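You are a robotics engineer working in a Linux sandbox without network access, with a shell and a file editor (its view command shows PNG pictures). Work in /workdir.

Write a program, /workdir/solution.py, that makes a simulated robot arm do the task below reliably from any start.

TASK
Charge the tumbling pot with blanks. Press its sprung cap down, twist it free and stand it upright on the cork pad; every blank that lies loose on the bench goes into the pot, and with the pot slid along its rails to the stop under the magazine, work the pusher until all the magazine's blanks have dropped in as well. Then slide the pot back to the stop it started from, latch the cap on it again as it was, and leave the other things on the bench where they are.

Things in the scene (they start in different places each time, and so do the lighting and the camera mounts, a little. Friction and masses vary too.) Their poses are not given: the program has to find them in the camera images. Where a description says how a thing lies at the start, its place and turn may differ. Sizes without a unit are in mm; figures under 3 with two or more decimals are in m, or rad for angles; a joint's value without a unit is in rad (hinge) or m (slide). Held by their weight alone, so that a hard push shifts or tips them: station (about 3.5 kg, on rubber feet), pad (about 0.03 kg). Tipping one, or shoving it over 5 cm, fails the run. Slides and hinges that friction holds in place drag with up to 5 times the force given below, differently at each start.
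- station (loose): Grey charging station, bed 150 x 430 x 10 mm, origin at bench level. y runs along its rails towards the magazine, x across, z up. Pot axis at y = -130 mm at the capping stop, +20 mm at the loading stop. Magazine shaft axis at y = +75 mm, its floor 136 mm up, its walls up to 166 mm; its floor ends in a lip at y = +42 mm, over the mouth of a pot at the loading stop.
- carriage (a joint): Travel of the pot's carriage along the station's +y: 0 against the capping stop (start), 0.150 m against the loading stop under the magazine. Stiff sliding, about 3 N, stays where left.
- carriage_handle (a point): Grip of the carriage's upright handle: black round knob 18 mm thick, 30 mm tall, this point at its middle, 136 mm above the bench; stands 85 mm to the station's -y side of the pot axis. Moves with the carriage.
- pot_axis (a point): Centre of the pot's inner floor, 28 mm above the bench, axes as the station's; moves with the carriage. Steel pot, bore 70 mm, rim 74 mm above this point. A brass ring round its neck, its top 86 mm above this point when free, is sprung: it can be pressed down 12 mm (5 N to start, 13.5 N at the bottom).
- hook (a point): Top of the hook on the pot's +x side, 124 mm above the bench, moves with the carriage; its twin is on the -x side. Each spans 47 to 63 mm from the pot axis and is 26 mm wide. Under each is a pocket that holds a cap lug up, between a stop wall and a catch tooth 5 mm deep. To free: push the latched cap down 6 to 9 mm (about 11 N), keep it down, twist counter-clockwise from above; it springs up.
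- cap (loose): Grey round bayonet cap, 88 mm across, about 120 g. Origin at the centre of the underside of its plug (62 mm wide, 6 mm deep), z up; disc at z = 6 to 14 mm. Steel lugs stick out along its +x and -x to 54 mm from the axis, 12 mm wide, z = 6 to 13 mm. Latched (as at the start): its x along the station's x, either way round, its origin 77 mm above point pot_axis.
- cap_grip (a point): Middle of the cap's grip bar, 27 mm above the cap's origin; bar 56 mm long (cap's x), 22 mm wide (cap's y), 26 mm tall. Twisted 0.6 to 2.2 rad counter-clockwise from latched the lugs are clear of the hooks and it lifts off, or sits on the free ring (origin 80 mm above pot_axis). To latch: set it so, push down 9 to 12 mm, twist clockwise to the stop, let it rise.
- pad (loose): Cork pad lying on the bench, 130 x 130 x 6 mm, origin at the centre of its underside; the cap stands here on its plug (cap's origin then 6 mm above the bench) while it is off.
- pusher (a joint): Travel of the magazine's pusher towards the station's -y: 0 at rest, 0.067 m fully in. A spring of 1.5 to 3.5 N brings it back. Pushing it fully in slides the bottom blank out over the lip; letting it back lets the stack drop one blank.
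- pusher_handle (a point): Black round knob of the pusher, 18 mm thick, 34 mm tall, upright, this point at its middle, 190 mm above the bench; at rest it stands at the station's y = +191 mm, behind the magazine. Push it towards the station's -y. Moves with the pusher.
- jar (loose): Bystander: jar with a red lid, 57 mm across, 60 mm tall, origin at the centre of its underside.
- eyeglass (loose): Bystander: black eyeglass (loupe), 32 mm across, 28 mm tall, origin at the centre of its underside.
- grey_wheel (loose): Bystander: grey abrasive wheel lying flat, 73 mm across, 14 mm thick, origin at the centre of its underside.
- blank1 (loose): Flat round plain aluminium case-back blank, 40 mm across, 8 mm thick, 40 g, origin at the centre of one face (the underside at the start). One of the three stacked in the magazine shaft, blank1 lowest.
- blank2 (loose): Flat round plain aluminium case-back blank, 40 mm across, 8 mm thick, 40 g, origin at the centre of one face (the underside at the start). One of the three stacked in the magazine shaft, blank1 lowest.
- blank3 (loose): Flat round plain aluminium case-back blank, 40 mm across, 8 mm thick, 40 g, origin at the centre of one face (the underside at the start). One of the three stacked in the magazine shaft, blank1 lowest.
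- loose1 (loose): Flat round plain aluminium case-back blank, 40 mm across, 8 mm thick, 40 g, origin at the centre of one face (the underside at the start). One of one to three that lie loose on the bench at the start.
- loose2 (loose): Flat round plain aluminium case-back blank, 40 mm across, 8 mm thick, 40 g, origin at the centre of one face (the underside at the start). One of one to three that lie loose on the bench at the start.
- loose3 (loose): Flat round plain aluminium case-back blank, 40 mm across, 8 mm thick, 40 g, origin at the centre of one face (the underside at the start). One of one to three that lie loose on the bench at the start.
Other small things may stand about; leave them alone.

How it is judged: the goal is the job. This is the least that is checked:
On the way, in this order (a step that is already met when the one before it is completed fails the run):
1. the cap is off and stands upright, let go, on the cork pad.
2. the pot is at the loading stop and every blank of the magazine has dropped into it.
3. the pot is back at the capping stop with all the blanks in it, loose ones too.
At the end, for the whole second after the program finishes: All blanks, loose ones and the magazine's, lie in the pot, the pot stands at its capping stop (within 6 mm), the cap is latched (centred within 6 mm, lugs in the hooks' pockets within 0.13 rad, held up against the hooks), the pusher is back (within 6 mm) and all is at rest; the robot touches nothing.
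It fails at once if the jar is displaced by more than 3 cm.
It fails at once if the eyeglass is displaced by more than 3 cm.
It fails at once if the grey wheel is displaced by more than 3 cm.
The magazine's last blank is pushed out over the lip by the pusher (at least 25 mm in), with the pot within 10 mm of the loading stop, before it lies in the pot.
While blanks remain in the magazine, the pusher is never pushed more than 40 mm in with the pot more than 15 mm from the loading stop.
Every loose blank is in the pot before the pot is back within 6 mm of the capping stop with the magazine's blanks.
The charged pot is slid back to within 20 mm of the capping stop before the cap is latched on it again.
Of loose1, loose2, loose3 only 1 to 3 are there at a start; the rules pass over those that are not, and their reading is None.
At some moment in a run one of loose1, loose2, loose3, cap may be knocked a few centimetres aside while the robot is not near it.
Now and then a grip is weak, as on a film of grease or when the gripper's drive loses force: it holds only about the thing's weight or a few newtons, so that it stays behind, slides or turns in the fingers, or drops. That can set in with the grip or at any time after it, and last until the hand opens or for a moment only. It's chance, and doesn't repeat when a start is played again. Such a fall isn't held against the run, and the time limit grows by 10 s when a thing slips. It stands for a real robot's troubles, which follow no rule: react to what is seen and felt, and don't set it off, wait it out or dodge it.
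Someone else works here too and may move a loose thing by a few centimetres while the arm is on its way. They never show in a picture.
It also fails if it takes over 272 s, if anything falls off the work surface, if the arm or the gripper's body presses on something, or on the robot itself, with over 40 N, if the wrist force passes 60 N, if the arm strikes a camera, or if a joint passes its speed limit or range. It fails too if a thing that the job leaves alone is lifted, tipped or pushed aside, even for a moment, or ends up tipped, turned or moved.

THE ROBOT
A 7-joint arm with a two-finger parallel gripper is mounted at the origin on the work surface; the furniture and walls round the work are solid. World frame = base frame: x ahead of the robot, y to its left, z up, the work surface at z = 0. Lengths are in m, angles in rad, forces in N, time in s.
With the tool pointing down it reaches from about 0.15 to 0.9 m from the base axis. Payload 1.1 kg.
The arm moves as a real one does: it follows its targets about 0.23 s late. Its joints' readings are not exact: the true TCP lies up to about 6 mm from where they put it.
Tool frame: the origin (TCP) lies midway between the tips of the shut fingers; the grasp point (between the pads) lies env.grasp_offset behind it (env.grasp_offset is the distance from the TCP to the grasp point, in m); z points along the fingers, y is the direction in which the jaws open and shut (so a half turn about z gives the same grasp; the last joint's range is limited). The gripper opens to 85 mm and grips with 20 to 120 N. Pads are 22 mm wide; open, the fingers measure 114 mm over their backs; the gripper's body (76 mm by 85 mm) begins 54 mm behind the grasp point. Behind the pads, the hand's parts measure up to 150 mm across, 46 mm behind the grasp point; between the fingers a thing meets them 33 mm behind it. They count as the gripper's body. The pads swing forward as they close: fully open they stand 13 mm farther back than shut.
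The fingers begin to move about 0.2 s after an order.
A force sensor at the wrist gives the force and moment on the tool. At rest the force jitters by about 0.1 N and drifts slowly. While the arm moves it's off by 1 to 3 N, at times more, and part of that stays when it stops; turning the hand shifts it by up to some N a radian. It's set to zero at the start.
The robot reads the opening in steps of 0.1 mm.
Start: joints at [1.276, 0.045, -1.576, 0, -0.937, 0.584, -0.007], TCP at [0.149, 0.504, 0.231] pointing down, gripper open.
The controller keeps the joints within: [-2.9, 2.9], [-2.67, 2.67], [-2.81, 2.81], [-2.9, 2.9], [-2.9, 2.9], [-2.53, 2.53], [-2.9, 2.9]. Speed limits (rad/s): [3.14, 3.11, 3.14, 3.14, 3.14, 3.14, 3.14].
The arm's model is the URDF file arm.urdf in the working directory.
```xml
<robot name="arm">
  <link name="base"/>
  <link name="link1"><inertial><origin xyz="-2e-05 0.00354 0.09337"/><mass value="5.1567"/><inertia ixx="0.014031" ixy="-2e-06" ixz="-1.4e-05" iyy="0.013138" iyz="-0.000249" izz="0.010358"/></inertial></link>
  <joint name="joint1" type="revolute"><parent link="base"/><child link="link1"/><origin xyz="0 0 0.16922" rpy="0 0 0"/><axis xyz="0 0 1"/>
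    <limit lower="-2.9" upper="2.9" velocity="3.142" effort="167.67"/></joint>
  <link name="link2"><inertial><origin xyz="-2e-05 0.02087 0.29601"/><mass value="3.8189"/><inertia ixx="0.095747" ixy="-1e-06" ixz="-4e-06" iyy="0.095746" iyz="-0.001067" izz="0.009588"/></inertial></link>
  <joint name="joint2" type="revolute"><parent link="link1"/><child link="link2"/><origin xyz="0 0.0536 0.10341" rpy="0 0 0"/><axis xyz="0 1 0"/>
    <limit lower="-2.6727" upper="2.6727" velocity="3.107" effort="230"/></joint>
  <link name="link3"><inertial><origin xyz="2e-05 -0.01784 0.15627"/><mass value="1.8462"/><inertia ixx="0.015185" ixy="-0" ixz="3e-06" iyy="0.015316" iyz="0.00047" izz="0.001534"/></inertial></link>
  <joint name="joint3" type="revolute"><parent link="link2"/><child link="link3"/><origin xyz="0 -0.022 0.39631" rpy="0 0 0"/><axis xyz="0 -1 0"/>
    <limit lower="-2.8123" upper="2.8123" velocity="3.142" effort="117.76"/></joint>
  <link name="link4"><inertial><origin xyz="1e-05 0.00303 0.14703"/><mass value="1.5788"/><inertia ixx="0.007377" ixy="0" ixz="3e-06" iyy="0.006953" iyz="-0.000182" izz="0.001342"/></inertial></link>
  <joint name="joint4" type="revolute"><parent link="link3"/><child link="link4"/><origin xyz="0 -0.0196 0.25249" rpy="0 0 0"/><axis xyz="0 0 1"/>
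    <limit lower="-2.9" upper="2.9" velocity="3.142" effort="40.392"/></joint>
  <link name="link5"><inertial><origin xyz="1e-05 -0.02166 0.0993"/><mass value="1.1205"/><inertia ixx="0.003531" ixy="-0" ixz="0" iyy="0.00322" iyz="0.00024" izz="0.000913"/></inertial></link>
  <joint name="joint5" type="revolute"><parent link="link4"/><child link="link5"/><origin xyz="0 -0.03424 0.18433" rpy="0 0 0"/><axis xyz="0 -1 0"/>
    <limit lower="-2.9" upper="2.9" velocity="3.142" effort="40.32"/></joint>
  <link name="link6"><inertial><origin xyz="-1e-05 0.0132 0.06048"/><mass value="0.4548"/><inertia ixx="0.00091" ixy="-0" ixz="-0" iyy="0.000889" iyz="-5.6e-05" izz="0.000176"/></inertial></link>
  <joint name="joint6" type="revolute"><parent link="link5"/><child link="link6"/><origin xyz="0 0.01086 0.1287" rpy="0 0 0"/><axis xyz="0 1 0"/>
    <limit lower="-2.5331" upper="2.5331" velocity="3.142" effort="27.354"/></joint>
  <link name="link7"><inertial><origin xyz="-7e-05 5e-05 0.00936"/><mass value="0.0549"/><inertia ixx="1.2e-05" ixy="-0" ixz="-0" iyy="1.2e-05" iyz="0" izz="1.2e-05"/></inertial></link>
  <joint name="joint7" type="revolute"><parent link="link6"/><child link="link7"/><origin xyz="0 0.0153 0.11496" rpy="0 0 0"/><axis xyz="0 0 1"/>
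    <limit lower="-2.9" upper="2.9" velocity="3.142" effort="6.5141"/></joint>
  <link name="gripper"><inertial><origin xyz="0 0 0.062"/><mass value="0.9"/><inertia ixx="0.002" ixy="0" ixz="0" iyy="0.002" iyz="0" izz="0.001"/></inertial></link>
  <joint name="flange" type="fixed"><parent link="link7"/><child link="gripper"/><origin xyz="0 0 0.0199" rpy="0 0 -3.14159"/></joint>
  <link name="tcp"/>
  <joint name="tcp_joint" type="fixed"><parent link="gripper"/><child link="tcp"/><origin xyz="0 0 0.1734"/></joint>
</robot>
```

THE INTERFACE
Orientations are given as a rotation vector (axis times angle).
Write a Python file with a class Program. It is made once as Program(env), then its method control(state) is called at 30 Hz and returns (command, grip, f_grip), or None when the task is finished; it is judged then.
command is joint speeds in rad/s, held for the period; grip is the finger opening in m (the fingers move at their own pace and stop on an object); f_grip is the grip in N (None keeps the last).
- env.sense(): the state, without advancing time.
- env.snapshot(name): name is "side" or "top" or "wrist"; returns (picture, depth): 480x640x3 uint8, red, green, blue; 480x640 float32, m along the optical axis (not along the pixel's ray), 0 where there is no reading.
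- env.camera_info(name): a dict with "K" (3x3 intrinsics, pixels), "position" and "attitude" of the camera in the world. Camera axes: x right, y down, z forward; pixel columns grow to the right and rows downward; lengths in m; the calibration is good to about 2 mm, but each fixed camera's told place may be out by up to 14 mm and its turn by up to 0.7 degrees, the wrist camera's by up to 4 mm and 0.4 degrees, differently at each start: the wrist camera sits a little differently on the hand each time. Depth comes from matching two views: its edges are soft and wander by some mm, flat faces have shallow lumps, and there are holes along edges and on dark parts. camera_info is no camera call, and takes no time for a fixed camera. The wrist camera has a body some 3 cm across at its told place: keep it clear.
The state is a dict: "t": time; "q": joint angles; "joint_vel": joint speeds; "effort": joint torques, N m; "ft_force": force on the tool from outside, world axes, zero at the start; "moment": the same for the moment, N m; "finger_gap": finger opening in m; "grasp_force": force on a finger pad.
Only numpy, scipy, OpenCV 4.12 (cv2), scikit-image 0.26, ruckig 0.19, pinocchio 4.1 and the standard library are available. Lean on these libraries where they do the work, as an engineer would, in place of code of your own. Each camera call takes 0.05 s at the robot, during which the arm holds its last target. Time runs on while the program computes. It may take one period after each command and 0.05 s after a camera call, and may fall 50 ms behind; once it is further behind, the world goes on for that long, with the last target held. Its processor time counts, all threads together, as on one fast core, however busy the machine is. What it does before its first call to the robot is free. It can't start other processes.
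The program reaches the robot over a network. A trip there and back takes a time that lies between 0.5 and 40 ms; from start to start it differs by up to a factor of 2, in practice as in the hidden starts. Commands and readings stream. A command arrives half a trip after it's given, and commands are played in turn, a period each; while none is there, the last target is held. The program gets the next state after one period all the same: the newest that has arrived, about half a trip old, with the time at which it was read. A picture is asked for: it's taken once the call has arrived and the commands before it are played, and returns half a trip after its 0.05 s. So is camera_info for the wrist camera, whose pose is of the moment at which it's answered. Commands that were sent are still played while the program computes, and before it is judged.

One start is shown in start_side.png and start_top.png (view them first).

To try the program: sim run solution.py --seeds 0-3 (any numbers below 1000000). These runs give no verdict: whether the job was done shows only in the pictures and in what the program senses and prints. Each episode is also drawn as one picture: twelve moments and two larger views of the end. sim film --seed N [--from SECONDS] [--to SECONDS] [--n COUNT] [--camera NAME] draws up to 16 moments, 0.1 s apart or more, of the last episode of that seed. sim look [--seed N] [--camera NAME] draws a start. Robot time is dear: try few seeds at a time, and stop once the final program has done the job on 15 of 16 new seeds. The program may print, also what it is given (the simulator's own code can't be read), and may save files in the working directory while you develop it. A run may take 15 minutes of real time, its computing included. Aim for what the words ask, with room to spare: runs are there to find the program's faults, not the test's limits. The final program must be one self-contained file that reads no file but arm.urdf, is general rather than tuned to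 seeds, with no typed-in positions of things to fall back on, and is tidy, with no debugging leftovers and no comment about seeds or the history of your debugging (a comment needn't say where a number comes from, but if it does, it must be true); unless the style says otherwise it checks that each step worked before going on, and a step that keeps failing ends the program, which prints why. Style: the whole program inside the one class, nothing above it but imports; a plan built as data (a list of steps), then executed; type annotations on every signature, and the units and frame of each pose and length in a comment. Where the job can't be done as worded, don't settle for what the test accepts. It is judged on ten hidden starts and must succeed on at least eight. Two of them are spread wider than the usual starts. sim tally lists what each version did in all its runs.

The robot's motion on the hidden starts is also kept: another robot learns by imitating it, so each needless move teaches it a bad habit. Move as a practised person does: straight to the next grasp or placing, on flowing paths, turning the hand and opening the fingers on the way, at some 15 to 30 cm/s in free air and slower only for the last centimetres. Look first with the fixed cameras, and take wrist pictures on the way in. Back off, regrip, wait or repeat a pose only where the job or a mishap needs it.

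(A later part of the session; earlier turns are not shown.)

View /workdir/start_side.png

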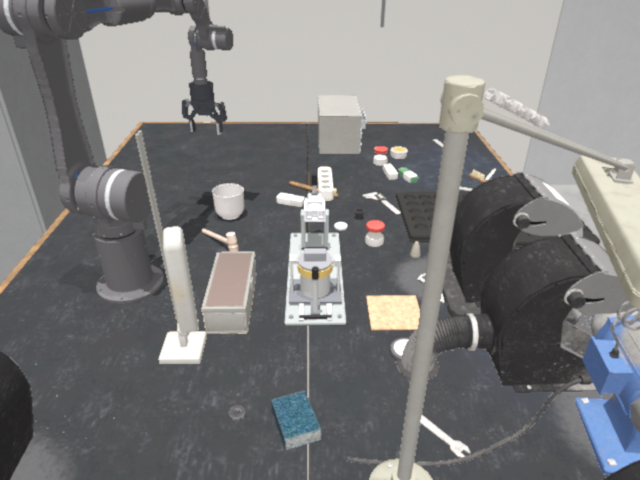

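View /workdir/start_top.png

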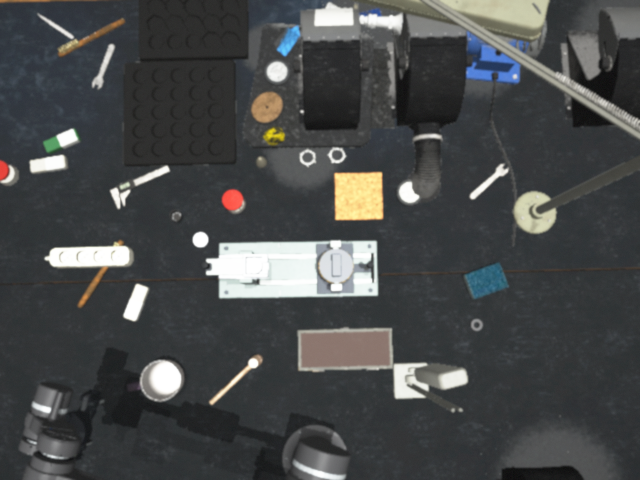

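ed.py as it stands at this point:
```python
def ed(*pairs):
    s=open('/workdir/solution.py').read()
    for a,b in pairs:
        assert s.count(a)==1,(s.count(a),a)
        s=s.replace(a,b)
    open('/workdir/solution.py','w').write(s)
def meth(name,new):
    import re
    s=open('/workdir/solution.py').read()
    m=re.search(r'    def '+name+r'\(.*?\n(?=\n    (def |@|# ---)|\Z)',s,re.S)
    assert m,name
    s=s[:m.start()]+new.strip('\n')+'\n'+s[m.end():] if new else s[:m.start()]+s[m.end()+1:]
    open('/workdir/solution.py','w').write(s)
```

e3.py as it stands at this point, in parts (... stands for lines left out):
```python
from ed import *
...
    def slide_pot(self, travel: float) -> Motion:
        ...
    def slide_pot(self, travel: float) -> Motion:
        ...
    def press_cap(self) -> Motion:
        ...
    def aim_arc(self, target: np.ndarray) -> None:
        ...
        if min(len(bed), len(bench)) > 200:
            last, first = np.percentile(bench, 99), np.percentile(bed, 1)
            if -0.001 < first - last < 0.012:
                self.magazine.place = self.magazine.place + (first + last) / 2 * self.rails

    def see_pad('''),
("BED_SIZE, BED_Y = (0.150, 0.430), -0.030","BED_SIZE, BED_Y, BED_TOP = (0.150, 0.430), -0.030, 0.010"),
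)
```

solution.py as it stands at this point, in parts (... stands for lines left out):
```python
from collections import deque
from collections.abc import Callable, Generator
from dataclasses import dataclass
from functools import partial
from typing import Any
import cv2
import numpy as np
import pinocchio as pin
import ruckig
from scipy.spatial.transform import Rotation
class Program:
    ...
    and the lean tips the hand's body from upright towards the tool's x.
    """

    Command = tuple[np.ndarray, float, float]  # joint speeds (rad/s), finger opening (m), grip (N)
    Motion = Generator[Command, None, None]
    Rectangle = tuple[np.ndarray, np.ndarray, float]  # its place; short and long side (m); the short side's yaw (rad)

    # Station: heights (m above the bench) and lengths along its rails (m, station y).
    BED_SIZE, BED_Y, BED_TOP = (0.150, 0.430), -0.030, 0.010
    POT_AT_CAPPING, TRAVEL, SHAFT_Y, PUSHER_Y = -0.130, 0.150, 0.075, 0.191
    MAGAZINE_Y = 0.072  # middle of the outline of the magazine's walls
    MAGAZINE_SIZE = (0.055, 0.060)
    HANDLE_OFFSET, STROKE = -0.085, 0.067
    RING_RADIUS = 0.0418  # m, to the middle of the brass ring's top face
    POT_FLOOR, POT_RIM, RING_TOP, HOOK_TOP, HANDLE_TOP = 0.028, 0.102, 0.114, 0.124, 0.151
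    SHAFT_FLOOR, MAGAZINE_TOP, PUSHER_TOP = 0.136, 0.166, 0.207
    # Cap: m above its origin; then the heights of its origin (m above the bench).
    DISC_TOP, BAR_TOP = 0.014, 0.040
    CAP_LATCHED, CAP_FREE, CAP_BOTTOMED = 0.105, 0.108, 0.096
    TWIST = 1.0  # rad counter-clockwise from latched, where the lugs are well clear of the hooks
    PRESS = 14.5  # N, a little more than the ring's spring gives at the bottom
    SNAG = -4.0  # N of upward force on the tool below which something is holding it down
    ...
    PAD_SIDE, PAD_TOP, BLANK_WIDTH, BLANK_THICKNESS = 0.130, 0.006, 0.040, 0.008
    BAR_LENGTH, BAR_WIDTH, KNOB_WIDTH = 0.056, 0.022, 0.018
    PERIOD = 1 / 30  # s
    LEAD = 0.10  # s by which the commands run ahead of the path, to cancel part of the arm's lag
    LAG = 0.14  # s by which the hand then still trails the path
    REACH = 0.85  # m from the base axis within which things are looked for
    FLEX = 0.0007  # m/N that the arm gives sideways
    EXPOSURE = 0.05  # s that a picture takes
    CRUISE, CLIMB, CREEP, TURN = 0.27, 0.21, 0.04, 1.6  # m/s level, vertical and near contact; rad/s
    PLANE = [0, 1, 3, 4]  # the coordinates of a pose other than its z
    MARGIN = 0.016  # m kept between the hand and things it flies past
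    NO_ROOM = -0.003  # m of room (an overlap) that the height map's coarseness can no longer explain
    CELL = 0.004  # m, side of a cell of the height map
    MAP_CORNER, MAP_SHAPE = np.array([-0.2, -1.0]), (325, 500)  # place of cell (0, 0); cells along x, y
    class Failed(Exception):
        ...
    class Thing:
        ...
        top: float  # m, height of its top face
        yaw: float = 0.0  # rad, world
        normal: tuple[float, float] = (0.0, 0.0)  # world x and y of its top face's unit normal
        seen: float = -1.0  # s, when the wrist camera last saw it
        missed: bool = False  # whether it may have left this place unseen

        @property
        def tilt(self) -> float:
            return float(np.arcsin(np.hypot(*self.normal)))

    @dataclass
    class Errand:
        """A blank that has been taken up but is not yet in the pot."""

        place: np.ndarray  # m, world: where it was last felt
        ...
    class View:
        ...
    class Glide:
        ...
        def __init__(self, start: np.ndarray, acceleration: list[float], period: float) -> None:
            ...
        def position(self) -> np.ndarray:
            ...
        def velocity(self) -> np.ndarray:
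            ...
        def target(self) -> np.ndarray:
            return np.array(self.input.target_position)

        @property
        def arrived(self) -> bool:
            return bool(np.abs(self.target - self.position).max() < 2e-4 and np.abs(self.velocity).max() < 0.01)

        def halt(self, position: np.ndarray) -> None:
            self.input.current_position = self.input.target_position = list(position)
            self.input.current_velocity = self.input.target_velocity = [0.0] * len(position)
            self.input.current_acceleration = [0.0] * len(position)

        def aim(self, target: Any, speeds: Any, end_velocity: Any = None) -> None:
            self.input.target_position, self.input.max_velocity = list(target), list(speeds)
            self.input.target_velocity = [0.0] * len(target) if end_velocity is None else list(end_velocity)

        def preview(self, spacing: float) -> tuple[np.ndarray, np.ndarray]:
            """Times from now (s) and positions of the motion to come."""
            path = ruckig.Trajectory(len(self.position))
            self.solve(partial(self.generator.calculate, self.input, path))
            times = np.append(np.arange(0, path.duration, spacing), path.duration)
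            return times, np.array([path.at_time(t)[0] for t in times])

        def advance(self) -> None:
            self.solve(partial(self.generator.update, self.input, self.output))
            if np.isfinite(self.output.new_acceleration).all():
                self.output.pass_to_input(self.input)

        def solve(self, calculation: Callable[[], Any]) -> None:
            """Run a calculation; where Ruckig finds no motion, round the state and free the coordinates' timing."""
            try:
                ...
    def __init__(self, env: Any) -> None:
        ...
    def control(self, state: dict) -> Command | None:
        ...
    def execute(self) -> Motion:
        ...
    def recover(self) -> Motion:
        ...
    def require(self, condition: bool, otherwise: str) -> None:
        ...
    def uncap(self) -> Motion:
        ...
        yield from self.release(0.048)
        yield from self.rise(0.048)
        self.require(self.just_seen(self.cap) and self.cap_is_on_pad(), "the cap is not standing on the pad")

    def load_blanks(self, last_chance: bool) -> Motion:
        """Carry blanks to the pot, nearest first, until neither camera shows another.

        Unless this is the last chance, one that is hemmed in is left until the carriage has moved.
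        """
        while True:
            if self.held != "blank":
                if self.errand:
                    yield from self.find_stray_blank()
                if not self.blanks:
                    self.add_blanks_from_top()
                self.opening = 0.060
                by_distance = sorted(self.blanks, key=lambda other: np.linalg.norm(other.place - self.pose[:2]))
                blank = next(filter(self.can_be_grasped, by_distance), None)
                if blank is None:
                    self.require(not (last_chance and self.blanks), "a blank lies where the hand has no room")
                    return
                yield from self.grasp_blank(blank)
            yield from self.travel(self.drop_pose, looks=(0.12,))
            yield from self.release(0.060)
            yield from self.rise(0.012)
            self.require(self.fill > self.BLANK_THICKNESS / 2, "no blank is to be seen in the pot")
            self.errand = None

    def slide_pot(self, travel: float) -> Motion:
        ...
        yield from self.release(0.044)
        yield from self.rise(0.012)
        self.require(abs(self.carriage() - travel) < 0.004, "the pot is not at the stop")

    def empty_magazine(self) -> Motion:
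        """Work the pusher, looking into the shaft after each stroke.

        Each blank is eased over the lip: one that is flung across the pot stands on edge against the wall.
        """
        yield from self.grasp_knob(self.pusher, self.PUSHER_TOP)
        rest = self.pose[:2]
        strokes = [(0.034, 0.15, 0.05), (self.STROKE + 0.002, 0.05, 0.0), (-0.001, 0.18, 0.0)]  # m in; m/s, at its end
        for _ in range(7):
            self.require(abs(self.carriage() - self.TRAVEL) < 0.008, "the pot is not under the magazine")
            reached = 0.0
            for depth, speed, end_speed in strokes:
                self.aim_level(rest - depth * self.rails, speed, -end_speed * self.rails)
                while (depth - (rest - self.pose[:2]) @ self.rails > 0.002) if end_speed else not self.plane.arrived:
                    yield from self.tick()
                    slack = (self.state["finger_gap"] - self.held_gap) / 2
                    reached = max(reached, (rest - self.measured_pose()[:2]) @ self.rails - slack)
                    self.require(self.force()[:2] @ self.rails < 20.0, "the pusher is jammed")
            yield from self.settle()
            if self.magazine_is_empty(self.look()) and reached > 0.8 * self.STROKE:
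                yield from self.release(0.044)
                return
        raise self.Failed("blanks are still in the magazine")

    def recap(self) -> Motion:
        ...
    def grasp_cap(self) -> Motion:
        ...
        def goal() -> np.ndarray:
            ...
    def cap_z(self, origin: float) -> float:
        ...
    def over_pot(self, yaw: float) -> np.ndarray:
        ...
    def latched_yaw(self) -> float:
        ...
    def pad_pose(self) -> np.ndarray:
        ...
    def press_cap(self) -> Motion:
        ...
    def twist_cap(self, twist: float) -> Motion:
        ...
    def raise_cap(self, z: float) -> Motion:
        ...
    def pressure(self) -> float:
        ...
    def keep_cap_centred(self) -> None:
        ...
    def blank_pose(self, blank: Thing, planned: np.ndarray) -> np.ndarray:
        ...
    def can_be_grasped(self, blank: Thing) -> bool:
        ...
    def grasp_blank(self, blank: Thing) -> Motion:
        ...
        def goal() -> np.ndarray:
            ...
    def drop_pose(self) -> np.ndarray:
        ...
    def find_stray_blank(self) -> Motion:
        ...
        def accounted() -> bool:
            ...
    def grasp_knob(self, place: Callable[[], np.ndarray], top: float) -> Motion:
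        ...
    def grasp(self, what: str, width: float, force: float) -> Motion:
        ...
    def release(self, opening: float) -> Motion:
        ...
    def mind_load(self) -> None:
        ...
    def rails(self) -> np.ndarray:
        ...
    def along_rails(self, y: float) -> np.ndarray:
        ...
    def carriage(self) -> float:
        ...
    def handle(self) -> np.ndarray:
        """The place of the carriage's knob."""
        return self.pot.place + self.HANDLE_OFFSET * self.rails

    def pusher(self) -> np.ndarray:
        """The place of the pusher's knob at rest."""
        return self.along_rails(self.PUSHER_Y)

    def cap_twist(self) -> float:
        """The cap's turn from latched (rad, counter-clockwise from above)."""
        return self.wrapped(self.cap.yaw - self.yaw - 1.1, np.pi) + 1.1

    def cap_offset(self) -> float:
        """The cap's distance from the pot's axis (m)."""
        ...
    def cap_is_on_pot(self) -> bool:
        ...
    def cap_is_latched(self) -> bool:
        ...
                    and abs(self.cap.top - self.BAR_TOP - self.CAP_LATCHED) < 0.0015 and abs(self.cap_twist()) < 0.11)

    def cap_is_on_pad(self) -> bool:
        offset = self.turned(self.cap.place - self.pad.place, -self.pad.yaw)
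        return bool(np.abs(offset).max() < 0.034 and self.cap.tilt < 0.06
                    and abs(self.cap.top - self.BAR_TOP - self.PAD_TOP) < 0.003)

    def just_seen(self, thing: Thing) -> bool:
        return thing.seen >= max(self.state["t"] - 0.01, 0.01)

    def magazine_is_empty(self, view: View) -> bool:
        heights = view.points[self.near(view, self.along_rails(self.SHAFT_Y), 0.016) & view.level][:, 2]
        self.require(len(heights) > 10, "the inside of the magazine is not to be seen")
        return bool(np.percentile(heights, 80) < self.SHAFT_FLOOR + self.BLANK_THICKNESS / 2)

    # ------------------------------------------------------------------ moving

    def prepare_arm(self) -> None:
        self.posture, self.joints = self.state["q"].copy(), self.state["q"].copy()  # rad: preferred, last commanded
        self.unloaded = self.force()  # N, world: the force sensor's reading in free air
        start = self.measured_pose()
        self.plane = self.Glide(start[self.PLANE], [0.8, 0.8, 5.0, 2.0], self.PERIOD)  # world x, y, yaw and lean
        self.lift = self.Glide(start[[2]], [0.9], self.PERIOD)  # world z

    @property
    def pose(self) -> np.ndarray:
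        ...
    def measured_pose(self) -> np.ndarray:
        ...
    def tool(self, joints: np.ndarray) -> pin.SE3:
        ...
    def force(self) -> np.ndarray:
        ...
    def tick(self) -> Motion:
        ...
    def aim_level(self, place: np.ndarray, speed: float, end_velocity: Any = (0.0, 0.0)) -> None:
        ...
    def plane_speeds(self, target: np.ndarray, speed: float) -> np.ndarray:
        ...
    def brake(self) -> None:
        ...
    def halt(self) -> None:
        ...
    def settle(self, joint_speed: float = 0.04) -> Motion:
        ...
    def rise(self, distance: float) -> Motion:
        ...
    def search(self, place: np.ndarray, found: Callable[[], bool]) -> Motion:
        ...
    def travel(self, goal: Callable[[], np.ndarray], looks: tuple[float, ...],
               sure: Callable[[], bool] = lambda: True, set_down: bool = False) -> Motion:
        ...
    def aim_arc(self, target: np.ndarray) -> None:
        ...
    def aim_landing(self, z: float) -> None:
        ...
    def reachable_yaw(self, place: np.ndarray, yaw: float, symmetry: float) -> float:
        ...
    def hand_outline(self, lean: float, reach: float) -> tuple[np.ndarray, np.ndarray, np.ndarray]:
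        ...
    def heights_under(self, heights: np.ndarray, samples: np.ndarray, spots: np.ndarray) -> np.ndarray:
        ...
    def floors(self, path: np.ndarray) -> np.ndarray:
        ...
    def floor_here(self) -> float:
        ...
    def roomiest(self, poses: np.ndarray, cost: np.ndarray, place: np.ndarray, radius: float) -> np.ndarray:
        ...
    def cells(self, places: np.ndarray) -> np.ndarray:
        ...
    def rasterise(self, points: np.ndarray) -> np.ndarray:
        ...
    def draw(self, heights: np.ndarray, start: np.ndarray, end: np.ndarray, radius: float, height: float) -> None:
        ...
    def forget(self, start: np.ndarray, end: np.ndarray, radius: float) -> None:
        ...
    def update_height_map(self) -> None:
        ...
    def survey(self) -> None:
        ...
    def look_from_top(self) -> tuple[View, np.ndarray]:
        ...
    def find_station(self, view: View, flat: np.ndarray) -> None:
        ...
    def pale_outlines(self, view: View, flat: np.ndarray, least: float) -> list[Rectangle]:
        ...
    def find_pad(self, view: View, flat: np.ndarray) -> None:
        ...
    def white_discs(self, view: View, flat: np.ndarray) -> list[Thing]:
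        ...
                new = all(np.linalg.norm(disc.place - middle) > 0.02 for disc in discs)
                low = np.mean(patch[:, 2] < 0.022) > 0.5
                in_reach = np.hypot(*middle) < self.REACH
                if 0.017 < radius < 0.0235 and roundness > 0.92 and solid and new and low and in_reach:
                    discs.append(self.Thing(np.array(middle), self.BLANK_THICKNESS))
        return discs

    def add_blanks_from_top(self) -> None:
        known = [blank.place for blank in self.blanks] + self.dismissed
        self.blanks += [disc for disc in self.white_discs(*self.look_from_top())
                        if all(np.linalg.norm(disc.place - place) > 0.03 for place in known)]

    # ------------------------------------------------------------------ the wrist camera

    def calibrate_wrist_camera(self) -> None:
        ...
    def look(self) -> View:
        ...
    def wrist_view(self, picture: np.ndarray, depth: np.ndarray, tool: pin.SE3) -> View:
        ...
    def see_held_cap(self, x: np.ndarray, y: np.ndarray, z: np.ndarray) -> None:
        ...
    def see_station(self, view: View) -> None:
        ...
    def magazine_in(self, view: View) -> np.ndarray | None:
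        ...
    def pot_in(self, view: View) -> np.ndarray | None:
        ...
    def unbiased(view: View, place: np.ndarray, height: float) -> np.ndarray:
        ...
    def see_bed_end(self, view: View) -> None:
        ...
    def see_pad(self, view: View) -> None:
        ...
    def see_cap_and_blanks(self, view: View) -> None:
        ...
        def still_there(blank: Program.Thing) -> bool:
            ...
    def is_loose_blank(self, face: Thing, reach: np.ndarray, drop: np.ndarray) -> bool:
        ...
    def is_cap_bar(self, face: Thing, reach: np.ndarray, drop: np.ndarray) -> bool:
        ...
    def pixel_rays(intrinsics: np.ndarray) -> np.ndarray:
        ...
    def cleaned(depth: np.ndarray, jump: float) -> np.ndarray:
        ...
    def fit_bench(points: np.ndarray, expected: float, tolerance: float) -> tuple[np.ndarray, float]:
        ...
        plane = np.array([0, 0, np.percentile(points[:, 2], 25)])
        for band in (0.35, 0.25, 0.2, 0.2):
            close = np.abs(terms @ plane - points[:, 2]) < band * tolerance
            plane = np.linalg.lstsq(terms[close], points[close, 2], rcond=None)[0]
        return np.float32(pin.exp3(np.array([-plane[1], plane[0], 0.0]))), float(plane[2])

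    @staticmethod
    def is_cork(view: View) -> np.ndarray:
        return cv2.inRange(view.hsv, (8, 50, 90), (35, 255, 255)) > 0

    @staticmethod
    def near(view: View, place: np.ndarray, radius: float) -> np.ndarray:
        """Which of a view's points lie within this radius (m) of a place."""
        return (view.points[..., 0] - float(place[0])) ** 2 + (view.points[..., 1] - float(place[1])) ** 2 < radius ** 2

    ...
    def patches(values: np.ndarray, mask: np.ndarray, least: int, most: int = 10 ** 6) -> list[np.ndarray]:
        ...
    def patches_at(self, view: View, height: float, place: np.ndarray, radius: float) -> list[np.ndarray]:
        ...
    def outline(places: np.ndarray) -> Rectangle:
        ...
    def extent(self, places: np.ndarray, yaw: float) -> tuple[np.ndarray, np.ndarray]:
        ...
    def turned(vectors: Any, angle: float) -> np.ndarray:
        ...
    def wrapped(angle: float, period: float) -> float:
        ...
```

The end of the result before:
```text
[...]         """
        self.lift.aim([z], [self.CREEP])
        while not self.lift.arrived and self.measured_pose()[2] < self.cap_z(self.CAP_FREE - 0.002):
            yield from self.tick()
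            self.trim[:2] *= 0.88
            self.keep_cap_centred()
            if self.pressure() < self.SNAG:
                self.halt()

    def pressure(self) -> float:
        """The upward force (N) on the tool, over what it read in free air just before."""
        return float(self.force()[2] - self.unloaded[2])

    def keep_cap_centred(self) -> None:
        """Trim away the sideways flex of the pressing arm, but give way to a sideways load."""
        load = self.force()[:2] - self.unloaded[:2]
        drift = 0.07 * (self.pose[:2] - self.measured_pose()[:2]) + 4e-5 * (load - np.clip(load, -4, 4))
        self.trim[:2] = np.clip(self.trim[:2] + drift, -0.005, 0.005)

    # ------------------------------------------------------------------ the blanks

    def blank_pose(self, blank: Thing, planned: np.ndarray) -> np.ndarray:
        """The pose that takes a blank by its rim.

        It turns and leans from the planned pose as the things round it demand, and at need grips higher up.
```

```bash
cd /workdir && cat > e20.py <<'E'
from ed import *
ed(('''    POT_FLOOR, POT_RIM, RING_TOP, HOOK_TOP, HANDLE_TOP = 0.028, 0.102, 0.114, 0.124, 0.151
''','''    POT_FLOOR, RING_TOP, HOOK_TOP, HANDLE_TOP = 0.028, 0.114, 0.124, 0.151
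'''),
('''                    self.require(not (last_chance and self.blanks), "a blank lies where the hand has no room")
''','''                    urgent = [other for other in self.blanks if last_chance or self.is_before_carriage(other)]
                    self.require(not urgent, "a blank lies where the hand has no room")
'''),
('''        Unless this is the last chance, one that is hemmed in is left until the carriage has moved.
''','''        One that is hemmed in is left until the carriage has moved, unless it is in its way or this is the last chance.
'''),
('''    def cap_twist(self)''','''    def is_before_carriage(self, thing: Thing) -> bool:
        """Whether the carriage would run into a thing on its way to the loading stop."""
        across, ahead = self.turned(thing.place - self.pot.place, -self.yaw)  # m, station axes
        return bool(abs(across) < 0.075 and 0.06 < ahead < self.TRAVEL + 0.06)

    def cap_twist(self)'''),
('''        strokes = [(0.034, 0.15, 0.05), (self.STROKE + 0.002, 0.05, 0.0), (-0.001, 0.18, 0.0)]  # m in; m/s, at its end
        for _ in range(7):
''','''        # The legs of a stroke: depth (m along the station's -y), speed on the way and speed at the end (m/s).
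        legs = [(0.034, 0.15, 0.05), (self.STROKE + 0.002, 0.05, 0.0), (-0.001, 0.18, 0.0)]
        for _ in range(7):
'''),
('in strokes:','in legs:'),
('''        Each blank is eased over the lip: one that is flung across the pot stands on edge against the wall.
''','''        Each blank is eased over the lip, as blanks flung across the pot pile up against its wall.
'''),
('''        def halt(self, position: np.ndarray) -> None:
''','''        def halt(self, position: np.ndarray) -> None:
            """Stand still at this position at once."""
'''),
('''        def aim(self, target: Any, speeds: Any, end_velocity: Any = None) -> None:
''','''        def aim(self, target: Any, speeds: Any, end_velocity: Any = None) -> None:
            """Head for a target within these speeds (m/s or rad/s), to stop there or pass it with end_velocity."""
'''),
('''        def advance(self) -> None:
''','''        def advance(self) -> None:
            """Move on by one period."""
'''),
('''        def tilt(self) -> float:
''','''        def tilt(self) -> float:
            """Its top face's slope (rad)."""
'''),
('''    def just_seen(self, thing: Thing) -> bool:
''','''    def just_seen(self, thing: Thing) -> bool:
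        """Whether a wrist picture taken at this very moment shows the thing."""
'''),
('''    def add_blanks_from_top(self) -> None:
''','''    def add_blanks_from_top(self) -> None:
        """Take a top picture and note the blanks in it that are not yet known."""
'''),
('''    def prepare_arm(self) -> None:
''','''    def prepare_arm(self) -> None:
        """Start the path where the hand stands."""
'''),
('''    def is_cork(view: View) -> np.ndarray:
''','''    def is_cork(view: View) -> np.ndarray:
        """Which of a view's pixels have the colour of cork, which brass shares."""
'''),
('''    # Station: heights (m above the bench) and lengths along its rails (m, station y).
''','''    # Station: sizes (m, station x by y), positions and lengths along its rails (m, station y).
'''),
('''    POT_FLOOR, RING_TOP,''','''    # Station: heights (m above the bench).
    BED_TOP, POT_FLOOR, RING_TOP,'''),
('HANDLE_TOP = 0.028, 0.114','HANDLE_TOP = 0.010, 0.028, 0.114'),
('''    BED_SIZE, BED_Y, BED_TOP = (0.150, 0.430), -0.030, 0.010
''','''    BED_SIZE, BED_Y = (0.150, 0.430), -0.030
'''))
E
python3 e20.py && python3 -m pyflakes solution.py; awk 'length>120' solution.py; sed -n 26,66p solution.py; cp solution.py final_candidate.py; md5sum solution.py; sim run solution.py --seeds 300-303 | tee -a final.txt
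```

```text
    Command = tuple[np.ndarray, float, float]  # joint speeds (rad/s), finger opening (m), grip (N)
    Motion = Generator[Command, None, None]
    Rectangle = tuple[np.ndarray, np.ndarray, float]  # its place; short and long side (m); the short side's yaw (rad)

    # Station: sizes (m, station x by y), positions and lengths along its rails (m, station y).
    BED_SIZE, BED_Y = (0.150, 0.430), -0.030
    POT_AT_CAPPING, TRAVEL, SHAFT_Y, PUSHER_Y = -0.130, 0.150, 0.075, 0.191
    MAGAZINE_Y = 0.072  # middle of the outline of the magazine's walls
    MAGAZINE_SIZE = (0.055, 0.060)
    HANDLE_OFFSET, STROKE = -0.085, 0.067
    RING_RADIUS = 0.0418  # m, to the middle of the brass ring's top face
    # Station: heights (m above the bench).
    BED_TOP, POT_FLOOR, RING_TOP, HOOK_TOP, HANDLE_TOP = 0.010, 0.028, 0.114, 0.124, 0.151
    SHAFT_FLOOR, MAGAZINE_TOP, PUSHER_TOP = 0.136, 0.166, 0.207
    # Cap: m above its origin; then the heights of its origin (m above the bench).
    DISC_TOP, BAR_TOP = 0.014, 0.040
    CAP_LATCHED, CAP_FREE, CAP_BOTTOMED = 0.105, 0.108, 0.096
    TWIST = 1.0  # rad counter-clockwise from latched, where the lugs are well clear of the hooks
    PRESS = 14.5  # N, a little more than the ring's spring gives at the bottom
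    SNAG = -4.0  # N of upward force on the tool below which something is holding it down
    # Sizes (m).
    PAD_SIDE, PAD_TOP, BLANK_WIDTH, BLANK_THICKNESS = 0.130, 0.006, 0.040, 0.008
    BAR_LENGTH, BAR_WIDTH, KNOB_WIDTH = 0.056, 0.022, 0.018

    PERIOD = 1 / 30  # s
    LEAD = 0.10  # s by which the commands run ahead of the path, to cancel part of the arm's lag
    LAG = 0.14  # s by which the hand then still trails the path
    REACH = 0.85  # m from the base axis within which things are looked for
    FLEX = 0.0007  # m/N that the arm gives sideways
    EXPOSURE = 0.05  # s that a picture takes
    CRUISE, CLIMB, CREEP, TURN = 0.27, 0.21, 0.04, 1.6  # m/s level, vertical and near contact; rad/s
    PLANE = [0, 1, 3, 4]  # the coordinates of a pose other than its z
    MARGIN = 0.016  # m kept between the hand and things it flies past
    NO_ROOM = -0.003  # m of room (an overlap) that the height map's coarseness can no longer explain
    CELL = 0.004  # m, side of a cell of the height map
    MAP_CORNER, MAP_SHAPE = np.array([-0.2, -1.0]), (325, 500)  # place of cell (0, 0); cells along x, y

    class Failed(Exception):
        """A step did not work; the text says why."""

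    @dataclass
769b9fc8895d9dddc44a53b40d7c5ac2  solution.py
seed 300: ran (46.98 s, 0.09 s of it while the program computed)
  peaks (forces smoothed over 0.04 s; joint_speed as a share of its limit): {'wrist_N': 24.16, 'joint_speed': 0.47}; upsets: ['pad was moved 15 mm at 7.7 s']
  printed:
    Done: the pot is charged and capped.
seed 301: ran (58.78 s, 0.12 s of it while the program computed)
  peaks (forces smoothed over 0.04 s; joint_speed as a share of its limit): {'wrist_N': 33.33, 'joint_speed': 0.57}; upsets: ['pad was moved 23 mm at 7.9 s']
  printed:
    Done: the pot is charged and capped.
seed 302: ran (56.28 s, 0.09 s of it while the program computed)
  peaks (forces smoothed over 0.04 s; joint_speed as a share of its limit): {'wrist_N': 22.78, 'joint_speed': 0.41}; upsets: ['pad was moved 35 mm at 3.5 s']
  printed:
    Done: the pot is charged and capped.
seed 303: ran (58.87 s, 0.07 s of it while the program computed)
  peaks (forces smoothed over 0.04 s; joint_speed as a share of its limit): {'wrist_N': 25.1, 'joint_speed': 0.43}
  printed:
    Done: the pot is charged and capped.
seed 300 drawn, picture: /workdir/pics/film_51_300.png
seed 301 drawn, picture: /workdir/pics/film_51_301.png
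seed 302 drawn, picture: /workdir/pics/film_51_302.png
seed 303 drawn, picture: /workdir/pics/film_51_303.png
4 run
```

```bash
cd /workdir && cat > fs.py <<'E'
import cv2,numpy as np,sys,re
txt=open('final.txt').read();ims=[]
for s in sys.argv[1:]:
    im=cv2.imread(re.findall(r'/workdir/pics/film_\d+_%s\.png'%s,txt)[-1])
    mom=[im[r*225+25:r*225+215,c*300+60:c*300+220] for r in range(3) for c in range(4)]
    end=np.hstack([im[675:1125,:600],im[675:1125,600:]]);end=cv2.resize(end[:400],(1920//2,320),interpolation=cv2.INTER_AREA)
    m=cv2.resize(np.vstack([np.hstack(mom[:6]),np.hstack(mom[6:])]),(960,380));m=np.uint8(np.clip(m*1.5,0,255))
    t=np.vstack([m,end]);cv2.putText(t,s,(5,25),0,.9,(0,255,255),2);ims.append(t)
cv2.imwrite('m.png',np.vstack([np.hstack(ims[i:i+2]) for i in range(0,len(ims),2)]))
E
python3 fs.py 300 301 302 303
```

View /workdir/m.png

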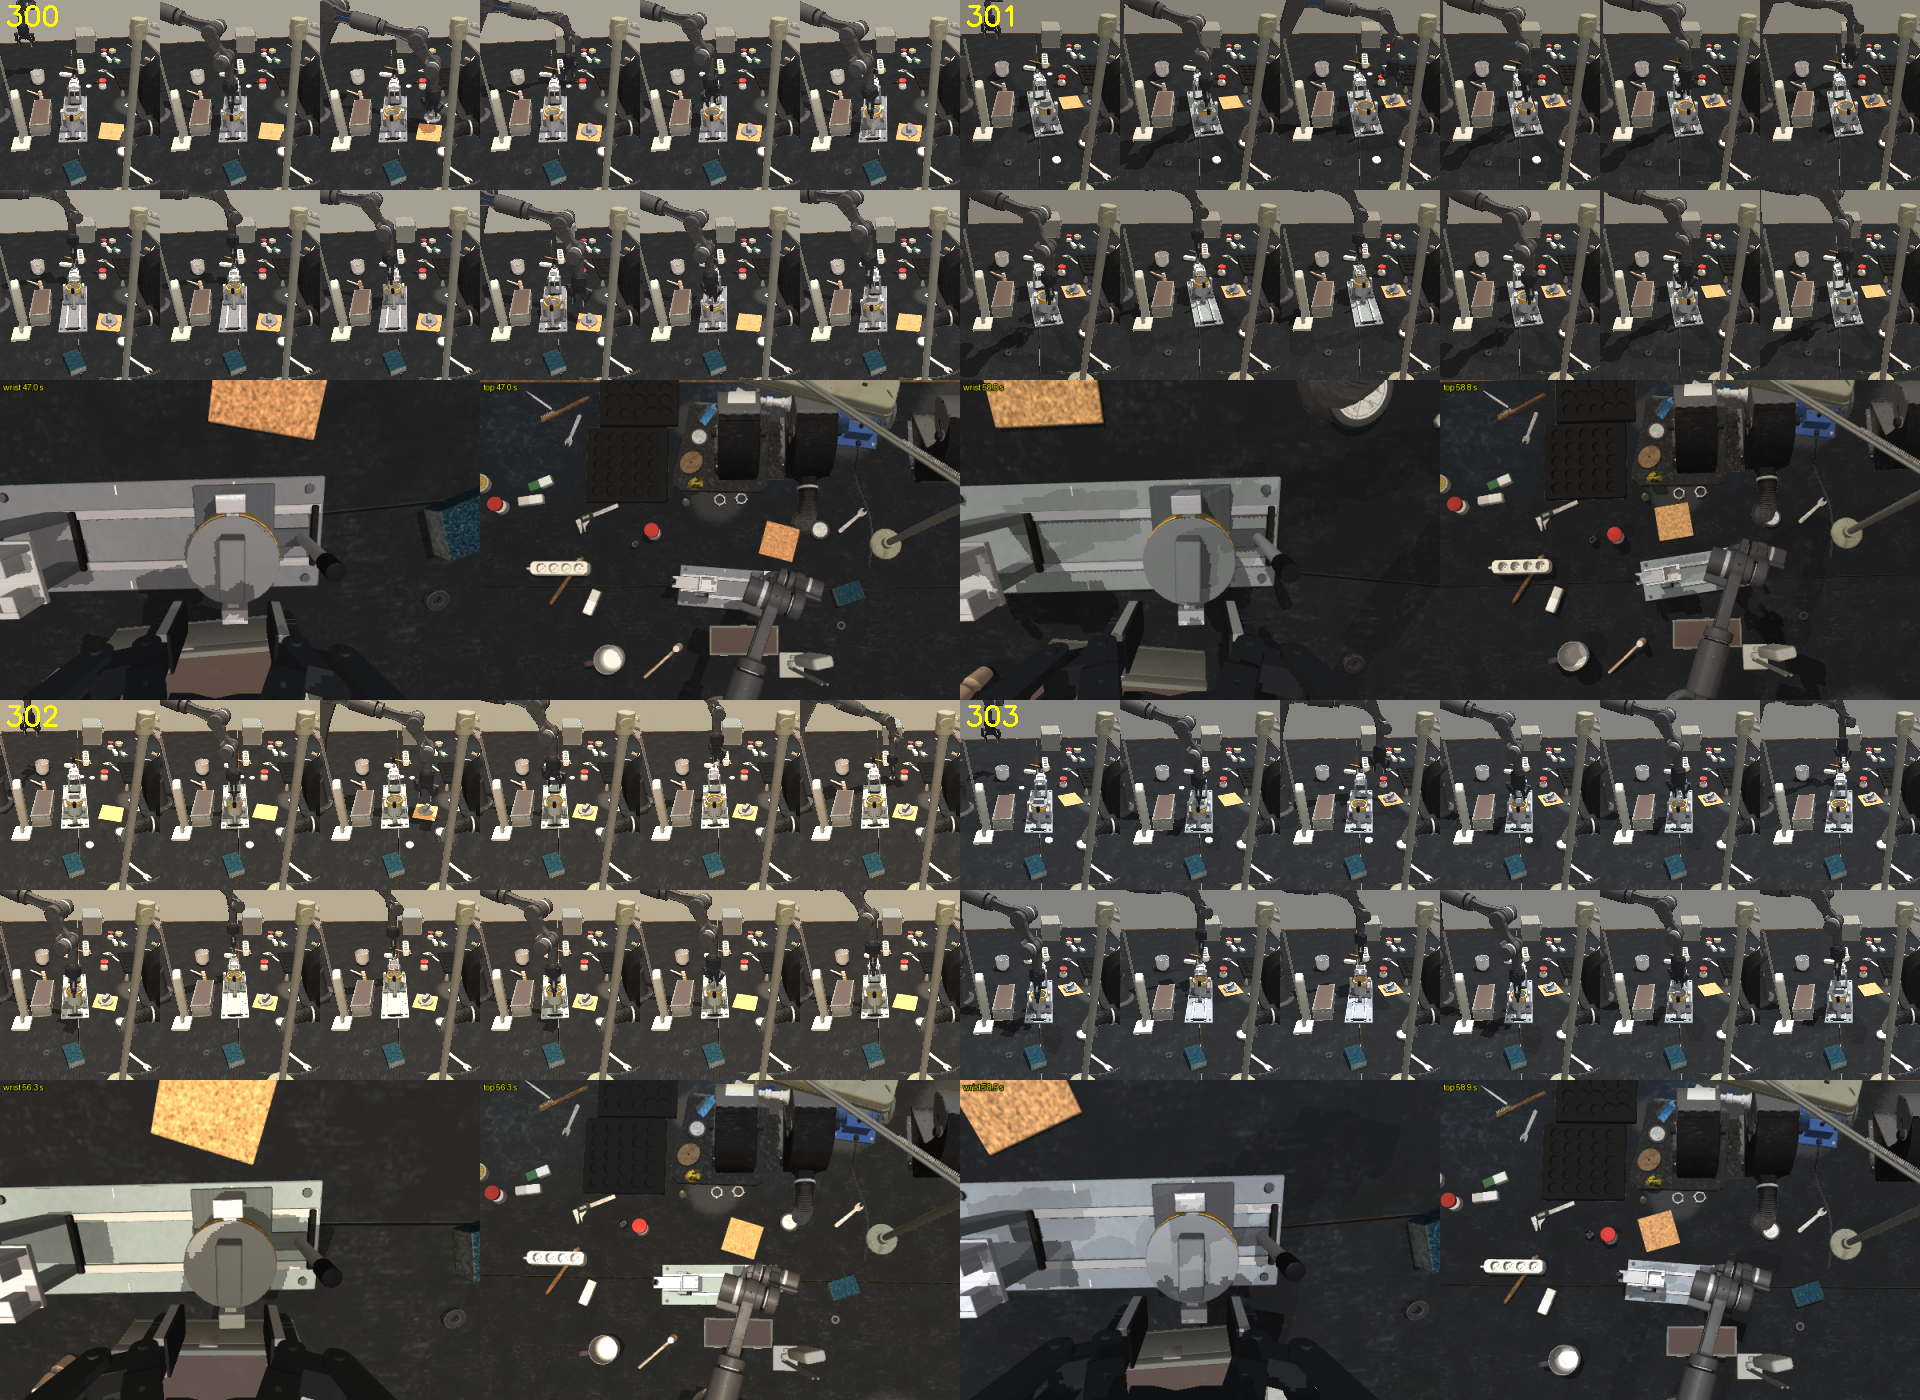

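```bash
cd /workdir && sim run solution.py --seeds 304-307 | tee -a final.txt | grep -v picture; python3 fs.py 304 305 306 307
```

View /workdir/m.png

```text
seed 304: ran (42.91 s, 0.08 s of it while the program computed)
  peaks (forces smoothed over 0.04 s; joint_speed as a share of its limit): {'wrist_N': 21.54, 'joint_speed': 0.43}
  printed:
    Done: the pot is charged and capped.
seed 305: ran (45.72 s, 0.08 s of it while the program computed)
  peaks (forces smoothed over 0.04 s; joint_speed as a share of its limit): {'wrist_N': 38.06, 'joint_speed': 0.42}; upsets: ['pad was moved 32 mm at 3.1 s', 'loose3 knocked at 20.1 s']
  printed:
    At 38.2 s, trying to latch the cap on the pot: the cap will not go down.
    Done: the pot is charged and capped.
seed 306: ran (49.6 s, 0.07 s of it while the program computed)
  peaks (forces smoothed over 0.04 s; joint_speed as a share of its limit): {'wrist_N': 27.25, 'joint_speed': 0.43}; upsets: ['pad was moved 31 mm at 7.6 s']
  printed:
    Done: the pot is charged and capped.
seed 307: ran (52.87 s, 0.07 s of it while the program computed)
  peaks (forces smoothed over 0.04 s; joint_speed as a share of its limit): {'wrist_N': 23.9, 'joint_speed': 0.5}
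  printed:
    Done: the pot is charged and capped.
4 run
```

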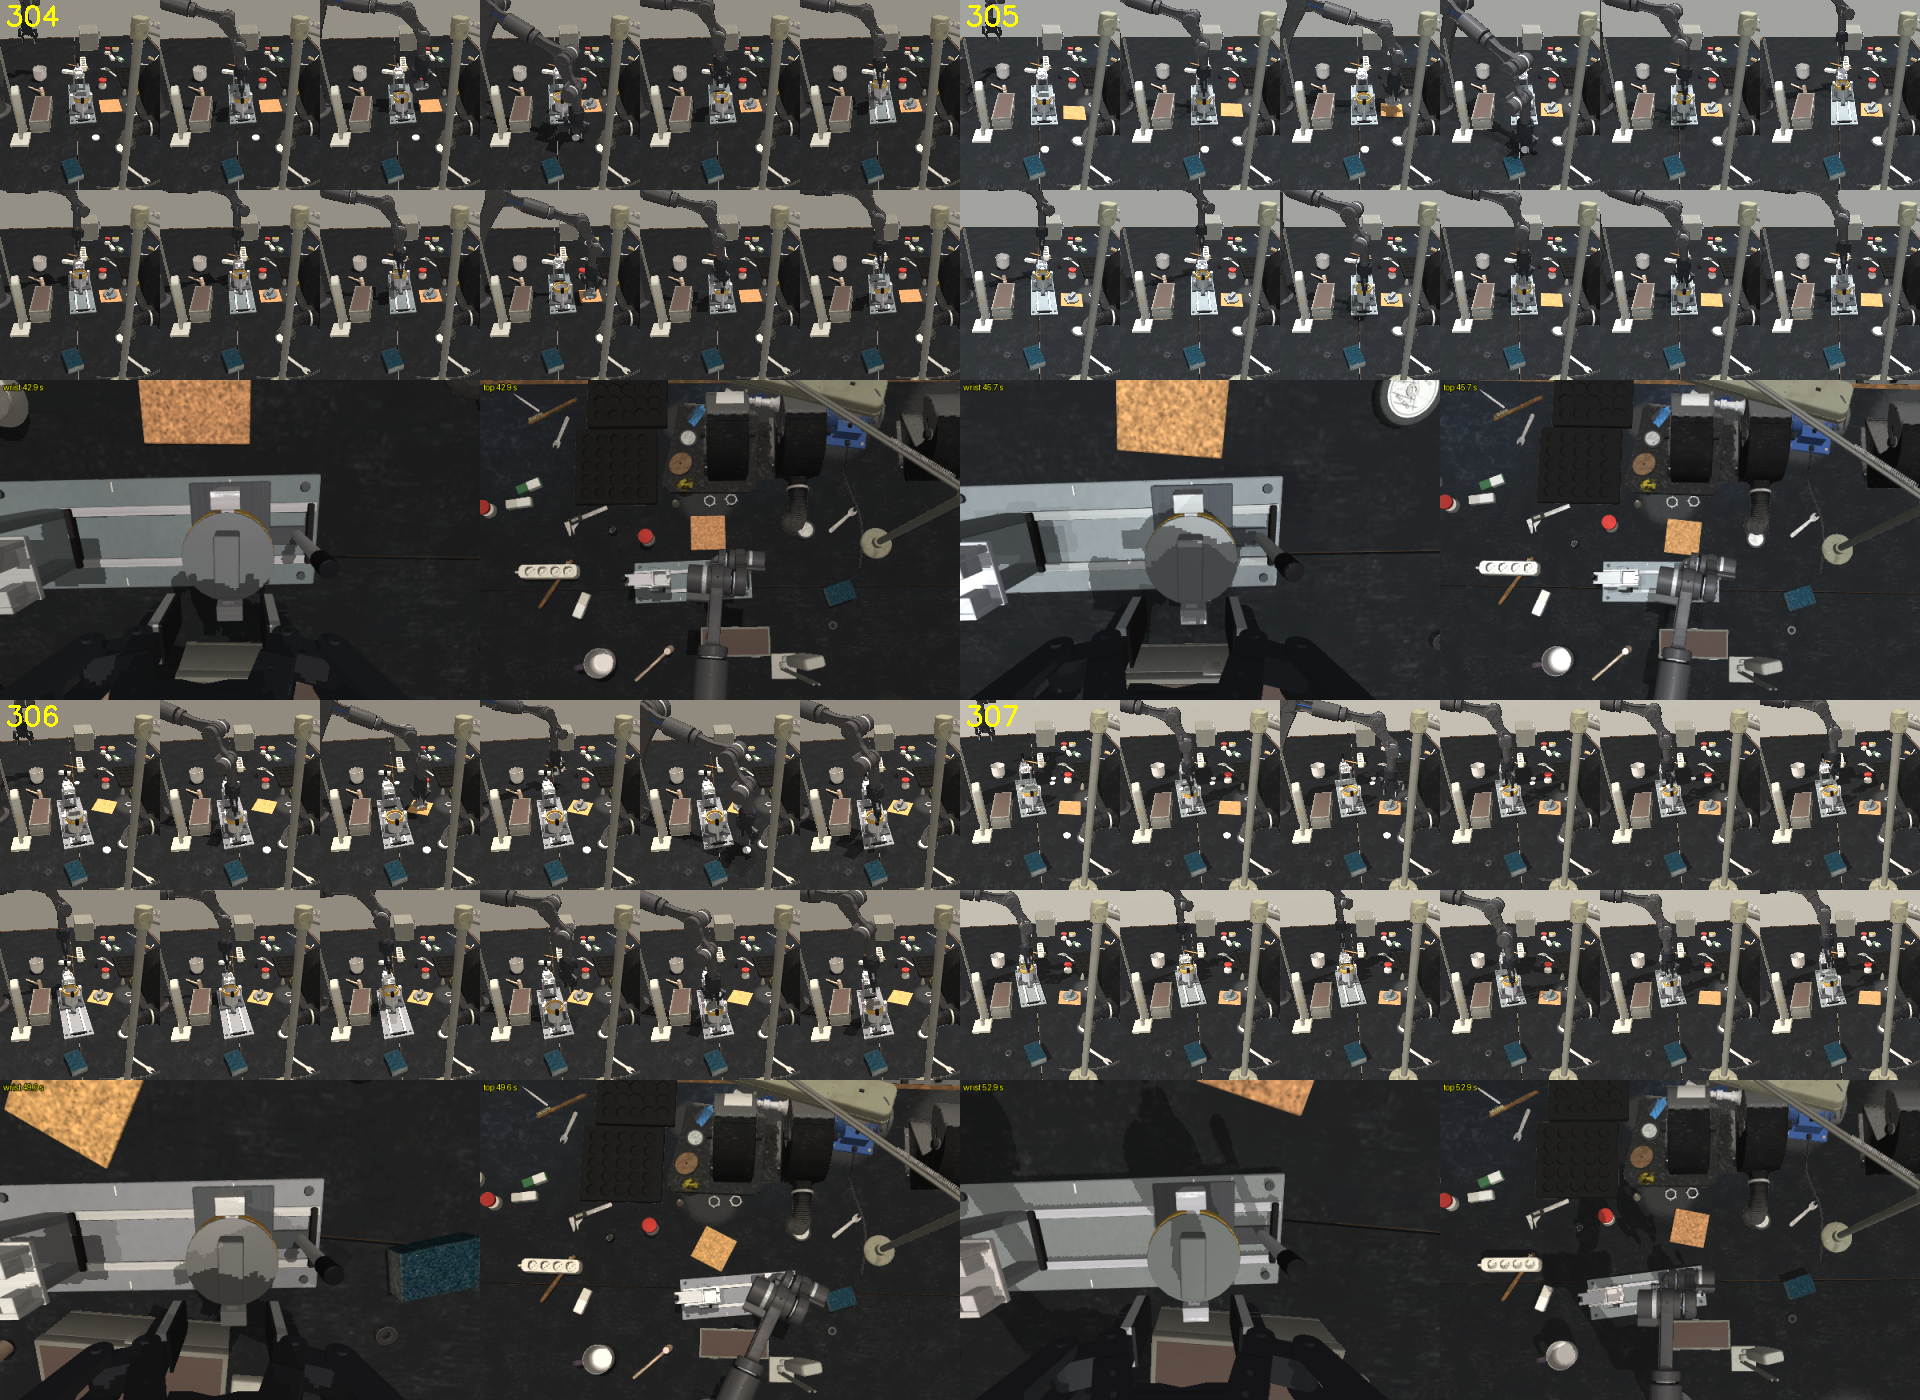

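```bash
cd /workdir && sim film --seed 305 --from 34.8 --to 39.3 --n 16 --camera wrist | grep -o '/workdir[^ ]*png' | xargs -I{} cp {} m.png
```

View /workdir/m.png

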